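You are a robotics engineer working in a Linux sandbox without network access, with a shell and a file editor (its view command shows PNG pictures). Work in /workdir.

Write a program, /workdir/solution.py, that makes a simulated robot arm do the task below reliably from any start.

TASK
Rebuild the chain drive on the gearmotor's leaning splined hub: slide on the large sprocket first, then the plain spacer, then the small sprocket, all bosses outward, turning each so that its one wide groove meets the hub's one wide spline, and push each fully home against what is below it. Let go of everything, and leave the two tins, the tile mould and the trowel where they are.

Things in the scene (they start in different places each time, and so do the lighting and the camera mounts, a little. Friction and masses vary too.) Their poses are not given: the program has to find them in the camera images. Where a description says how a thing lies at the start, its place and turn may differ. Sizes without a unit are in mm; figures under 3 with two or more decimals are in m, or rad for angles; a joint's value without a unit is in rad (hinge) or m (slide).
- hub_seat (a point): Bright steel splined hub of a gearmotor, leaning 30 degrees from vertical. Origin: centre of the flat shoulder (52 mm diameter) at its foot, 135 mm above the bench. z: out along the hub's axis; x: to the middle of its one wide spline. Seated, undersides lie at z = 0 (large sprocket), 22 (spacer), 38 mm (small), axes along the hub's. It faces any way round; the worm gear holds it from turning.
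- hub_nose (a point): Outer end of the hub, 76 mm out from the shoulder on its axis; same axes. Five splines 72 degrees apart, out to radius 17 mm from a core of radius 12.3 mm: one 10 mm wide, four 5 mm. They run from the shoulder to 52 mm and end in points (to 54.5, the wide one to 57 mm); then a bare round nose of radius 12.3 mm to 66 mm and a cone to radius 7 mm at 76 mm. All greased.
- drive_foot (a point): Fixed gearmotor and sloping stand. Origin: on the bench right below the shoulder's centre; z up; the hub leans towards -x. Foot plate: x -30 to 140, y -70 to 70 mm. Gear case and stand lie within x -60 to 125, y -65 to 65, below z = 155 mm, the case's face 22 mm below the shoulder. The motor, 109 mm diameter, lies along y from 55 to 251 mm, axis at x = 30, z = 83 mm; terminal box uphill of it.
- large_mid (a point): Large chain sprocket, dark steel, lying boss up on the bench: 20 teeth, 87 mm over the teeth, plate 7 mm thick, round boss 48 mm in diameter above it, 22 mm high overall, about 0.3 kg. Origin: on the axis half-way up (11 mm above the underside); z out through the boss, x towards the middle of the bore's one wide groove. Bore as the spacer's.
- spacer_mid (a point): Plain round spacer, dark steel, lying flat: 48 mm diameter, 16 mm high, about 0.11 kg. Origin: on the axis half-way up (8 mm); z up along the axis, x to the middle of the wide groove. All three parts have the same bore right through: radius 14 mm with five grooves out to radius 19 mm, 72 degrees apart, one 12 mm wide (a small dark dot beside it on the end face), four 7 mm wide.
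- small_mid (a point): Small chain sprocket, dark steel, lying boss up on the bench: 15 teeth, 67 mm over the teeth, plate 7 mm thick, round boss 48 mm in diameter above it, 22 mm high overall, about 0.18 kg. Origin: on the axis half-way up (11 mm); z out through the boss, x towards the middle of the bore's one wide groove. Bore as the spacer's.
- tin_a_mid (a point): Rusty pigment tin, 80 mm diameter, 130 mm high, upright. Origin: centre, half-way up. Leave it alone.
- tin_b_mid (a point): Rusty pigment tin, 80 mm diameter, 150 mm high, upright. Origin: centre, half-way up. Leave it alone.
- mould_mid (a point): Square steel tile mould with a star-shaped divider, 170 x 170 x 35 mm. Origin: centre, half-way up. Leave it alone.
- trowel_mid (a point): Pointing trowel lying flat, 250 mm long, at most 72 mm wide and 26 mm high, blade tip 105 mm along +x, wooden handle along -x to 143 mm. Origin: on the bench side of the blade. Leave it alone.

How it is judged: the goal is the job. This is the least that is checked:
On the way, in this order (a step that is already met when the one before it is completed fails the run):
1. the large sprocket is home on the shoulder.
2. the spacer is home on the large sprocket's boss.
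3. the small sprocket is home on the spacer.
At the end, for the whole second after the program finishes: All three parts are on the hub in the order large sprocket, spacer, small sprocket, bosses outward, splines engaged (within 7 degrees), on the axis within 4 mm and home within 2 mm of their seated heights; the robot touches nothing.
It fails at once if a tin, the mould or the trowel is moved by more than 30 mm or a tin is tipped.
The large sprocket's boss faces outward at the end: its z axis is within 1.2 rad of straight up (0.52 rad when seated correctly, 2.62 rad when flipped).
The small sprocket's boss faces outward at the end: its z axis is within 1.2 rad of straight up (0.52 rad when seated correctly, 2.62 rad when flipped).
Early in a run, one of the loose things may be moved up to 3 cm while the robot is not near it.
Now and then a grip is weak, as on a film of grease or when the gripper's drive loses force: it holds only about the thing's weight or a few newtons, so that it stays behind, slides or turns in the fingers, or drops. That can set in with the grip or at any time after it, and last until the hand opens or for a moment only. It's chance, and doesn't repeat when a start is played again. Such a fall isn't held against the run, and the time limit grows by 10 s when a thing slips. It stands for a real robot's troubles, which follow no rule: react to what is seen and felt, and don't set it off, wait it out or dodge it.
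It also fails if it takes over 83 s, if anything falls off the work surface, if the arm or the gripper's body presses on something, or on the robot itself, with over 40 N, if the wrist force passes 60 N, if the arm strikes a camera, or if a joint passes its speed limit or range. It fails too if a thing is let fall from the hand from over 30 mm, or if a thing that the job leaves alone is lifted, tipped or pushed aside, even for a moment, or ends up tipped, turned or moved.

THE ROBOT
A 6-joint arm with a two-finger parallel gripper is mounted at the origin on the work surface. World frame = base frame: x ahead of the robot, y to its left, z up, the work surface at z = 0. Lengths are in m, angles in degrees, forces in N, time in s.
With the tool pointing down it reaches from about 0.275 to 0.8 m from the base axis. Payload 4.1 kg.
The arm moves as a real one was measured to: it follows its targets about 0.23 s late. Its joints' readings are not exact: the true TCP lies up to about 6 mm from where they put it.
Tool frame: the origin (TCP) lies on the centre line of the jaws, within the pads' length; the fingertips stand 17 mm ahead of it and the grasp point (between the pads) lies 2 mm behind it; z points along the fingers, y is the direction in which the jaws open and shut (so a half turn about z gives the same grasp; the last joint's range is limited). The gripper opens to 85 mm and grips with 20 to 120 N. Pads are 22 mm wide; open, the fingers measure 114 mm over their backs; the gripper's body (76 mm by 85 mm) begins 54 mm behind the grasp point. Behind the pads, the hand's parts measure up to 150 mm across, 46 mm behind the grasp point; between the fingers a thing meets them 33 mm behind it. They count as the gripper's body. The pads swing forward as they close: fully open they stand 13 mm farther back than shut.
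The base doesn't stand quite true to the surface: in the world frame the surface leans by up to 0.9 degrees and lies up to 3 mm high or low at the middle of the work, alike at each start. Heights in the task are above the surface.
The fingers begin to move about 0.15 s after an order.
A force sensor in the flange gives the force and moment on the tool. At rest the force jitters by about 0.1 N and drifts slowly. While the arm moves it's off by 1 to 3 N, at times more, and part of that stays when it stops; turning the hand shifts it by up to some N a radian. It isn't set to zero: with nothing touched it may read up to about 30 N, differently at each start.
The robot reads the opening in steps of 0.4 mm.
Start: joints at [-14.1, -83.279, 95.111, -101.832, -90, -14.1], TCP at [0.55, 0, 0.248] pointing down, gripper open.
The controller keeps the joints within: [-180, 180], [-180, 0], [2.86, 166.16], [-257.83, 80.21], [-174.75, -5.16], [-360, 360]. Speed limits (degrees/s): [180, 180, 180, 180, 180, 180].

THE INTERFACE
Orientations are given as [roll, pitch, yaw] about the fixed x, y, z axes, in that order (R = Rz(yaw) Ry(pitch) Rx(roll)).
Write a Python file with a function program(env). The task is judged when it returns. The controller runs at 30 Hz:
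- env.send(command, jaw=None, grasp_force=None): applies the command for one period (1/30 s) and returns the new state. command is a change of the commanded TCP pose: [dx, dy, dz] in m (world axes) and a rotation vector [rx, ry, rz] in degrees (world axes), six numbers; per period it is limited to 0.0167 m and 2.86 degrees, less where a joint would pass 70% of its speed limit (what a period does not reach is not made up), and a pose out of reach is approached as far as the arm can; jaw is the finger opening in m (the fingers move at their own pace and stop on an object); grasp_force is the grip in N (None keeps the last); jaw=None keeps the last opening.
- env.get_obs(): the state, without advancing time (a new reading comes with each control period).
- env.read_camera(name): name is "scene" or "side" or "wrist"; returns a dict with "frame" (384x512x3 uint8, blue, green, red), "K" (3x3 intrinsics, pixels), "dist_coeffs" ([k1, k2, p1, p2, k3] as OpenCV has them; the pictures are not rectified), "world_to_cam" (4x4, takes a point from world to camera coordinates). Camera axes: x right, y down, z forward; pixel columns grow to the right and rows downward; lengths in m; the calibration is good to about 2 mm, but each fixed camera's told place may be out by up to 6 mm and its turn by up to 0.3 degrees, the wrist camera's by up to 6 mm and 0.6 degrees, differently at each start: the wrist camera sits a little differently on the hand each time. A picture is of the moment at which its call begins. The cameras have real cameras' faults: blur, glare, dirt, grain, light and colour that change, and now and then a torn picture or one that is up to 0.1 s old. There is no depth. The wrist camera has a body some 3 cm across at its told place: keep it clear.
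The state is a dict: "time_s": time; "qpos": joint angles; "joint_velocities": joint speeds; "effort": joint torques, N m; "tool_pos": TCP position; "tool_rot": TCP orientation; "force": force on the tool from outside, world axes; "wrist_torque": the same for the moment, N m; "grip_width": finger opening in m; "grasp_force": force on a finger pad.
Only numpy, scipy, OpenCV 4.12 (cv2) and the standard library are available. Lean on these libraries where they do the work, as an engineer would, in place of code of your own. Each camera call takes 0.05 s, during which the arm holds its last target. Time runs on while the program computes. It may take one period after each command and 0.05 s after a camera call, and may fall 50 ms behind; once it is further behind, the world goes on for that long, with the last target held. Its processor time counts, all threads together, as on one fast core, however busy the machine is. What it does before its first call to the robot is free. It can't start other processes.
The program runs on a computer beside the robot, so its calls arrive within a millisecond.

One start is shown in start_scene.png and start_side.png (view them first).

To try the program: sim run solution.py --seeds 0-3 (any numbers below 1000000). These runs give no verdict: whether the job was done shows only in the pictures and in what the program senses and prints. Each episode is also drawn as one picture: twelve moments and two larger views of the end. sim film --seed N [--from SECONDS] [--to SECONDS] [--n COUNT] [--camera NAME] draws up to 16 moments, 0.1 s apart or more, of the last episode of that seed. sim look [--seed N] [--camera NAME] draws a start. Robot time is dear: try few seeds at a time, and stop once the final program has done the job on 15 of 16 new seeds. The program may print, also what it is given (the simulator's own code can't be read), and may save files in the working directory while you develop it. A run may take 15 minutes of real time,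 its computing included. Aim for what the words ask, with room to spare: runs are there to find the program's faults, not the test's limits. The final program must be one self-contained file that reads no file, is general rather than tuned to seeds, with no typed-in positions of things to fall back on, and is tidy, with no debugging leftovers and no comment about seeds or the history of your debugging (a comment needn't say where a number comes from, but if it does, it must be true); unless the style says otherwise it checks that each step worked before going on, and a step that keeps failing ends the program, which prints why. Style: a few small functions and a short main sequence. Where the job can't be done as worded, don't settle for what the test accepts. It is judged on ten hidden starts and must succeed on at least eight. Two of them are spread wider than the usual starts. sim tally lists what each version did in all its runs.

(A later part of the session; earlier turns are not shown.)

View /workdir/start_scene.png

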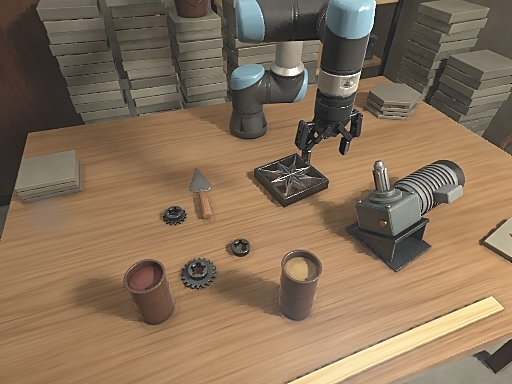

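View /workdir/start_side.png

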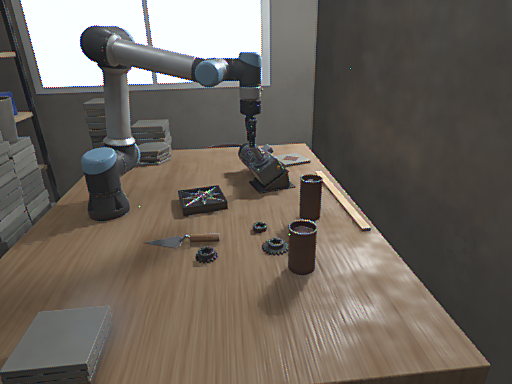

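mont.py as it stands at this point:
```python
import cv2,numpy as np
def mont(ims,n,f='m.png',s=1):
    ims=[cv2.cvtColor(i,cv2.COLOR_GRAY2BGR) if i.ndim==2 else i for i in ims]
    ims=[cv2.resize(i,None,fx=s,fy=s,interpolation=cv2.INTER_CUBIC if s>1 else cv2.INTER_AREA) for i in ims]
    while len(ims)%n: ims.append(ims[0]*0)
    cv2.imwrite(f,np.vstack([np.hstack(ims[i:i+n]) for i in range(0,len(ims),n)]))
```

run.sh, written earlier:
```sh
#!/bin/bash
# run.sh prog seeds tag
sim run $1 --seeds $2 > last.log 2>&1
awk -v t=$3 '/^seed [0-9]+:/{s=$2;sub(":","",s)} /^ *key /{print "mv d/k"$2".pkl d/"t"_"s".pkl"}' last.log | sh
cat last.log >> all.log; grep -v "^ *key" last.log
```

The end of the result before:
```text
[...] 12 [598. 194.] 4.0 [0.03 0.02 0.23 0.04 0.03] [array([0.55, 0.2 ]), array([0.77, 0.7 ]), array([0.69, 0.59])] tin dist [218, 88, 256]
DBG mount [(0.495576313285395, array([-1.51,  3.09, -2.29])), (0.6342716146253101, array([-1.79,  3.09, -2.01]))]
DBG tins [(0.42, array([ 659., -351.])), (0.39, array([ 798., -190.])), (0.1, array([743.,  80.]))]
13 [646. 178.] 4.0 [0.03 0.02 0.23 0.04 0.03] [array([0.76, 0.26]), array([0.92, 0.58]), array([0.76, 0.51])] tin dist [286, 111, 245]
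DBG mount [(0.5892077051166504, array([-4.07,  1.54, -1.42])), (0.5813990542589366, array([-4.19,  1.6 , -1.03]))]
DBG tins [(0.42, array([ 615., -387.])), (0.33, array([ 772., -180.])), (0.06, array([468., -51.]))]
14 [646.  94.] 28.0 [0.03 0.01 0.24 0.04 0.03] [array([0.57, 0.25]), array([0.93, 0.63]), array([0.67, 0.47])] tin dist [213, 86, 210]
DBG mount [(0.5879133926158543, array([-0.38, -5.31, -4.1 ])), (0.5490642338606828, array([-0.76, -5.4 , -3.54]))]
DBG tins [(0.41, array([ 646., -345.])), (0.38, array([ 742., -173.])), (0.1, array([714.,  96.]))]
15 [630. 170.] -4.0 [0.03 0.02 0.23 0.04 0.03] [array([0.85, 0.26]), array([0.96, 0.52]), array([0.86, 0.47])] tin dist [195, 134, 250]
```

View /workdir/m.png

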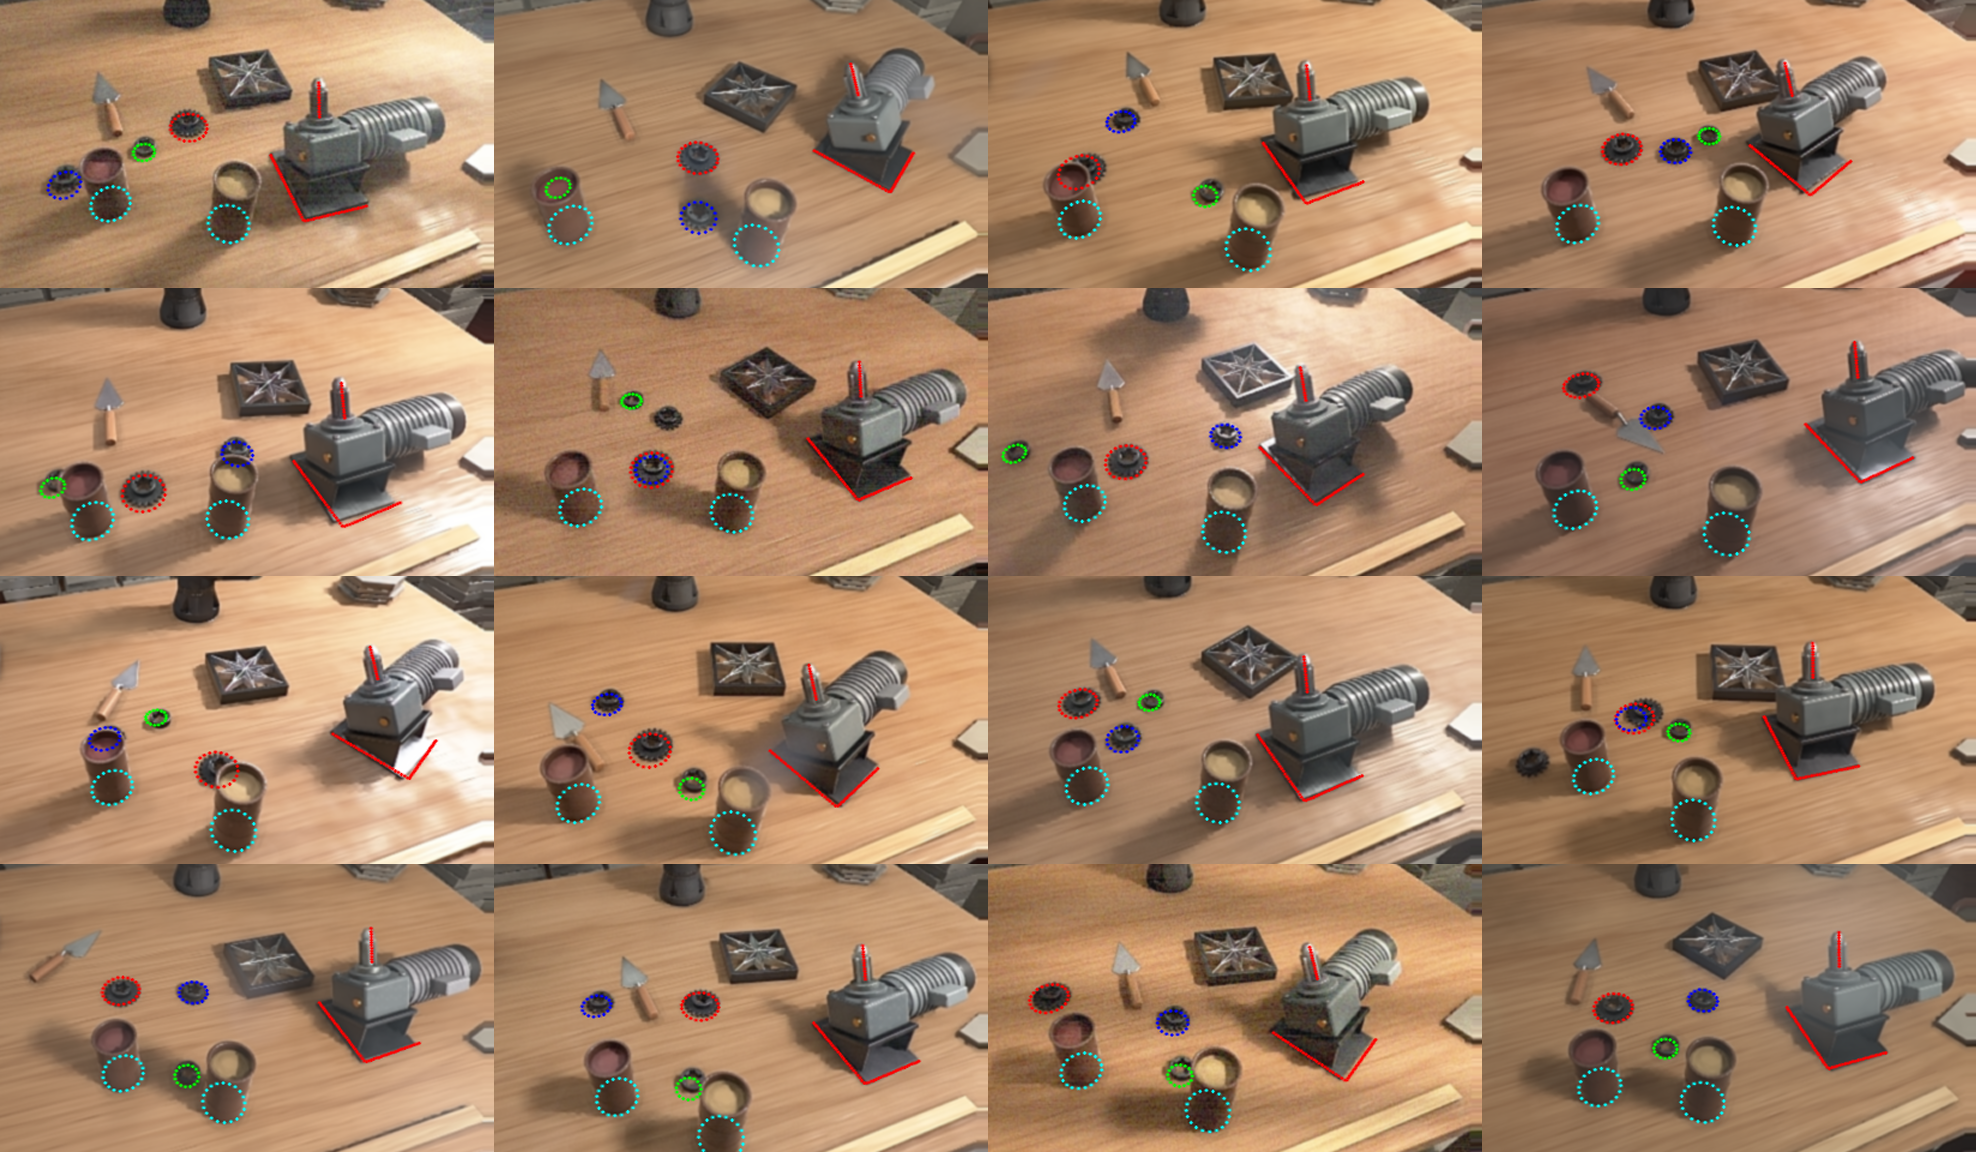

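```bash
cd /workdir; cat > c_models.py <<'E'
def case_edges(eye):
    """Edges of the gear case and of the hub's round parts, in the hub's frame with x uphill."""
    edges = [circle(41, -14, step=3), circle(26, 0), circle(12.3, 66, step=1.5), circle(7, NOSE, step=1.5)]
    edges += [circle(6, -17, x, y) for x, y in product((-43, 43), repeat=2)]
    edges += [line((x, -44, -24), (x, 44, -24), step=3) for x in (-52, 52)]
    edges += [line((-44, -52, -24), (44, -52, -24), step=3)]
    return unhidden(np.vstack(edges), eye, [(26, 0), (17, 52), (12, 66)])


E
cat > d_robot.py <<'E'
# ---------------------------------------------------------------- the arm

class Robot:
    """The arm, its hand and its cameras; `goal` is the commanded TCP pose."""

    def __init__(self, env):
        self.env = env
        self.state = env.get_obs()
        self.goal = self.tool()
        self.mount = np.eye(4)
        self.camera = inv(self.goal) @ self.look().pose

    def tool(self):
        pose = rigid(*np.multiply(self.state["tool_pos"], 1000))
        pose[:3, :3] = Rotation.from_euler("xyz", self.state["tool_rot"], degrees=True).as_matrix()
        return pose

    def opening(self):
        return 1000 * self.state["grip_width"]

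    def look(self, name="wrist"):
        self.state = self.env.get_obs()
        return View(self.env.read_camera(name), self.mount if name == "wrist" else np.eye(4))

    def step(self, goal, **hand):
        turn = Rotation.from_matrix(goal[:3, :3] @ self.goal[:3, :3].T).as_rotvec(degrees=True)
        self.state = self.env.send(np.r_[(goal - self.goal)[:3, 3] / 1000, turn], **hand)
        self.goal = goal

    def glide(self, goal, speed=450):
        """Command a straight move, within the controller's limits, without waiting for the arm."""
        start = self.goal
        change = inv(start) @ goal
        shift, turn = change[:3, 3], Rotation.from_matrix(change[:3, :3]).as_rotvec(degrees=True)
        periods = 1 + int(max(30 * norm(shift) / speed, norm(turn) / 2.8, (norm(turn) + norm(shift) / 8) / 3.9))
        for share in np.arange(1, periods + 1) / periods:
            self.step(start @ rigid(*share * shift, *share * turn))

    def settle(self):
        for period in range(45):
            self.step(self.goal)
            if period > 5 and np.abs(self.state["joint_velocities"]).max() < 0.5:
                break

    def move(self, goal, speed=450):
        """Move and come to rest, making up once for what the controller left out."""
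        for _ in range(2):
            self.glide(goal, speed)
            self.settle()
            error = inv(goal) @ self.tool() - np.eye(4)
            if norm(error[:3, 3]) < 3 and norm(error[:3, :3]) < 0.02:
                return
            print("DBG resync", error[:3, 3], norm(error[:3, :3]))
            self.goal = self.tool()
        raise Failure("the arm did not reach its target")


E
cat a_core.py b_find.py c_models.py d_robot.py > p3.py; cat >> p3.py <<'E'
import pickle
np.set_printoptions(precision=2,suppress=True,linewidth=170,legacy='1.25')
class Rec:
    def __init__(s,env): s.env=env;s.S=[];s.tag='';s.send=env.send;s.get_obs=env.get_obs
    def read_camera(s,n):
        o=s.env.get_obs();c=dict(s.env.read_camera(n));c.update(obs=o,name=n,tag=s.tag);s.S.append(c);return c
def program(env):
    env=Rec(env);r=Robot(env);T=lambda:r.state['time_s']
    tools=[]
    for y in(-240,80):
        r.move(rigid(560,y,460)@FLIP);r.look();tools.append(r.tool())
        if y<0: sc,sd=r.look('scene'),r.look('side')
    r.mount=find_mount([View(env.S[1]),View(env.S[4])],tools);r.camera=r.camera@r.mount
    W=[View(env.S[i],r.mount) for i in(1,4)]
    foot=find_foot([sc]+W);hub=foot@FOOT_TO_HUB;print(T())
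    over=lambda P,x,y,z,s=0:P@rigid(x,y,z,rz=s)@FLIP@rigid(*-r.camera[:3,3])
    env.tag='hub'
    r.move(over(hub,0,0,240));v=r.look();e=case_edges(v.eye(hub))
    hub=refine([(v,e)],search(v,e[::2],hub,20,2,range(-8,9,4)),[5,5,5,1,2,4]);print(T(),v.match(e,hub))
    for a in [(0,0,150),(0,0,130),(30,0,160),(0,30,170),(0,-30,170),(70,-21,230)]:
        r.move(over(hub,*a));r.look()
    r.move(hub@rigid(z=104,rz=-120)@FLIP);r.look();print(T())
    r.glide(rigid(z=50)@r.goal)
    env.tag='part';pl=[]
    for p in PARTS:
        x,y,_=[q for q in spot_part(W,p,foot) if all(np.hypot(q[0]-a,q[1]-b)>40 for a,b in pl)][0];pl.append((x,y))
        r.move(over(rigid(x,y),0,0,310));r.look()
    k=int(abs(env.S[2]['world_to_cam'][0,3])*1e7); print('key',k)
    pickle.dump((env.S,r.mount,hub,foot,pl),open(f'd/k{k}.pkl','wb'))
E
./run.sh p3.py 0-7 cl;python3 -c "
import pickle;from mont import *
S=[pickle.load(open(f'd/cl_{i}.pkl','rb'))[0] for i in range(8)]
mont([s[k]['frame'][10:200,162:352] for k in (5,6,7,8) for s in S],8,s=1.3);mont([s[k]['frame'][50:150,208:308] for k in (13,14,15) for s in S],8,'m2.png',2.5)"
```

View /workdir/m.png

View /workdir/m2.png

```text
seed 0: ran (19.07 s, 0.27 s of it while the program computed)
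  peaks (forces smoothed over 0.04 s; joint_speed as a share of its limit): {'wrist_N': 2.35, 'joint_speed': 0.69}
  printed:
    DBG mount [(0.491990301046379, array([-4.99,  1.8 , -1.92])), (0.6508433414421819, array([-5.44,  1.58, -1.72]))]
    3.1333
    DBG resync [ 17.2    0.2  -19.07] 0.0715507997119794
    5.65 [0.38]
    13.0667
seed 1: ran (19.12 s, 0.25 s of it while the program computed)
  peaks (forces smoothed over 0.04 s; joint_speed as a share of its limit): {'wrist_N': 2.39, 'joint_speed': 0.64}
  printed:
    DBG mount [(0.553788689356321, array([-4.  , -4.03, -0.31])), (0.5882685659919692, array([-4.13, -4.02, -0.47]))]
    3.1333
    DBG resync [ 3.34  2.16 -4.48] 0.021116145380906073
    5.4667 [0.49]
    12.9167
seed 2: ran (19.69 s, 0.26 s of it while the program computed)
  peaks (forces smoothed over 0.04 s; joint_speed as a share of its limit): {'wrist_N': 2.45, 'joint_speed': 0.68}
  printed:
    DBG mount [(0.6125369833561536, array([-6.06,  0.83,  1.17])), (0.6379178561136079, array([-5.9 ,  0.84,  1.64]))]
    3.1
    DBG resync [ 14.45   1.18 -12.45] 0.050283666551136696
    5.575 [0.41]
    13.025
seed 3: ran (18.8 s, 0.3 s of it while the program computed)
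  peaks (forces smoothed over 0.04 s; joint_speed as a share of its limit): {'wrist_N': 2.57, 'joint_speed': 0.64}
  printed:
    DBG mount [(0.5379821553682314, array([-1.25,  0.36, -2.52])), (0.6182399324441749, array([-1.01,  0.48, -2.85]))]
    3.1
    DBG resync [12.73  0.27 -9.66] 0.049506767807655006
    5.5333 [0.46]
    13.1333
seed 4: ran (19.56 s, 0.26 s of it while the program computed)
  peaks (forces smoothed over 0.04 s; joint_speed as a share of its limit): {'wrist_N': 2.29, 'joint_speed': 0.69}
  printed:
    DBG mount [(0.5631821658619957, array([-0.78,  0.21,  4.99])), (0.6648896421528685, array([-0.6 ,  0.22,  4.6 ]))]
    3.1333
    DBG resync [  8.86   2.84 -12.34] 0.04279167063426727
    5.6417 [0.49]
    12.9917
seed 5: ran (19.27 s, 0.27 s of it while the program computed)
  peaks (forces smoothed over 0.04 s; joint_speed as a share of its limit): {'wrist_N': 2.3, 'joint_speed': 0.69}
  printed:
    DBG mount [(0.5215927531931039, array([3.19, 1.58, 3.05])), (0.5658087374270743, array([2.8 , 1.65, 2.66]))]
    3.1333
    DBG resync [14.85 19.47 -4.95] 0.10694102767469797
    6.45 [0.07]
    13.9333
seed 6: ran (19.7 s, 0.3 s of it while the program computed)
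  peaks (forces smoothed over 0.04 s; joint_speed as a share of its limit): {'wrist_N': 2.47, 'joint_speed': 0.69}
  printed:
    DBG mount [(0.42869595421145024, array([-1.53,  2.22, -2.23])), (0.5808054217684998, array([-1.66,  2.06, -4.49]))]
    3.1
    DBG resync [ 13.46   0.8  -13.5 ] 0.05669675626246554
    5.5333 [0.47]
    12.9667
seed 7: ran (20.09 s, 0.29 s of it while the program computed)
  peaks (forces smoothed over 0.04 s; joint_speed as a share of its limit): {'wrist_N': 2.41, 'joint_speed': 0.69}
  printed:
    DBG mount [(0.48887029614659044, array([-1.94, -1.48, -1.21])), (0.573562864309421, array([-1.91, -1.53, -0.96]))]
    3.1333
    DBG resync [ 5.89  3.69 -6.22] 0.02393552223496344
    5.5583 [0.51]
    12.9917
    DBG resync [ 3.52 -4.73 -0.8 ] 0.028254271866299047
seed 0 drawn, picture: /workdir/pics/film_26_0.png
seed 1 drawn, picture: /workdir/pics/film_26_1.png
seed 2 drawn, picture: /workdir/pics/film_26_2.png
seed 3 drawn, picture: /workdir/pics/film_26_3.png
seed 4 drawn, picture: /workdir/pics/film_26_4.png
seed 5 drawn, picture: /workdir/pics/film_26_5.png
seed 6 drawn, picture: /workdir/pics/film_26_6.png
seed 7 drawn, picture: /workdir/pics/film_26_7.png
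8 run
```

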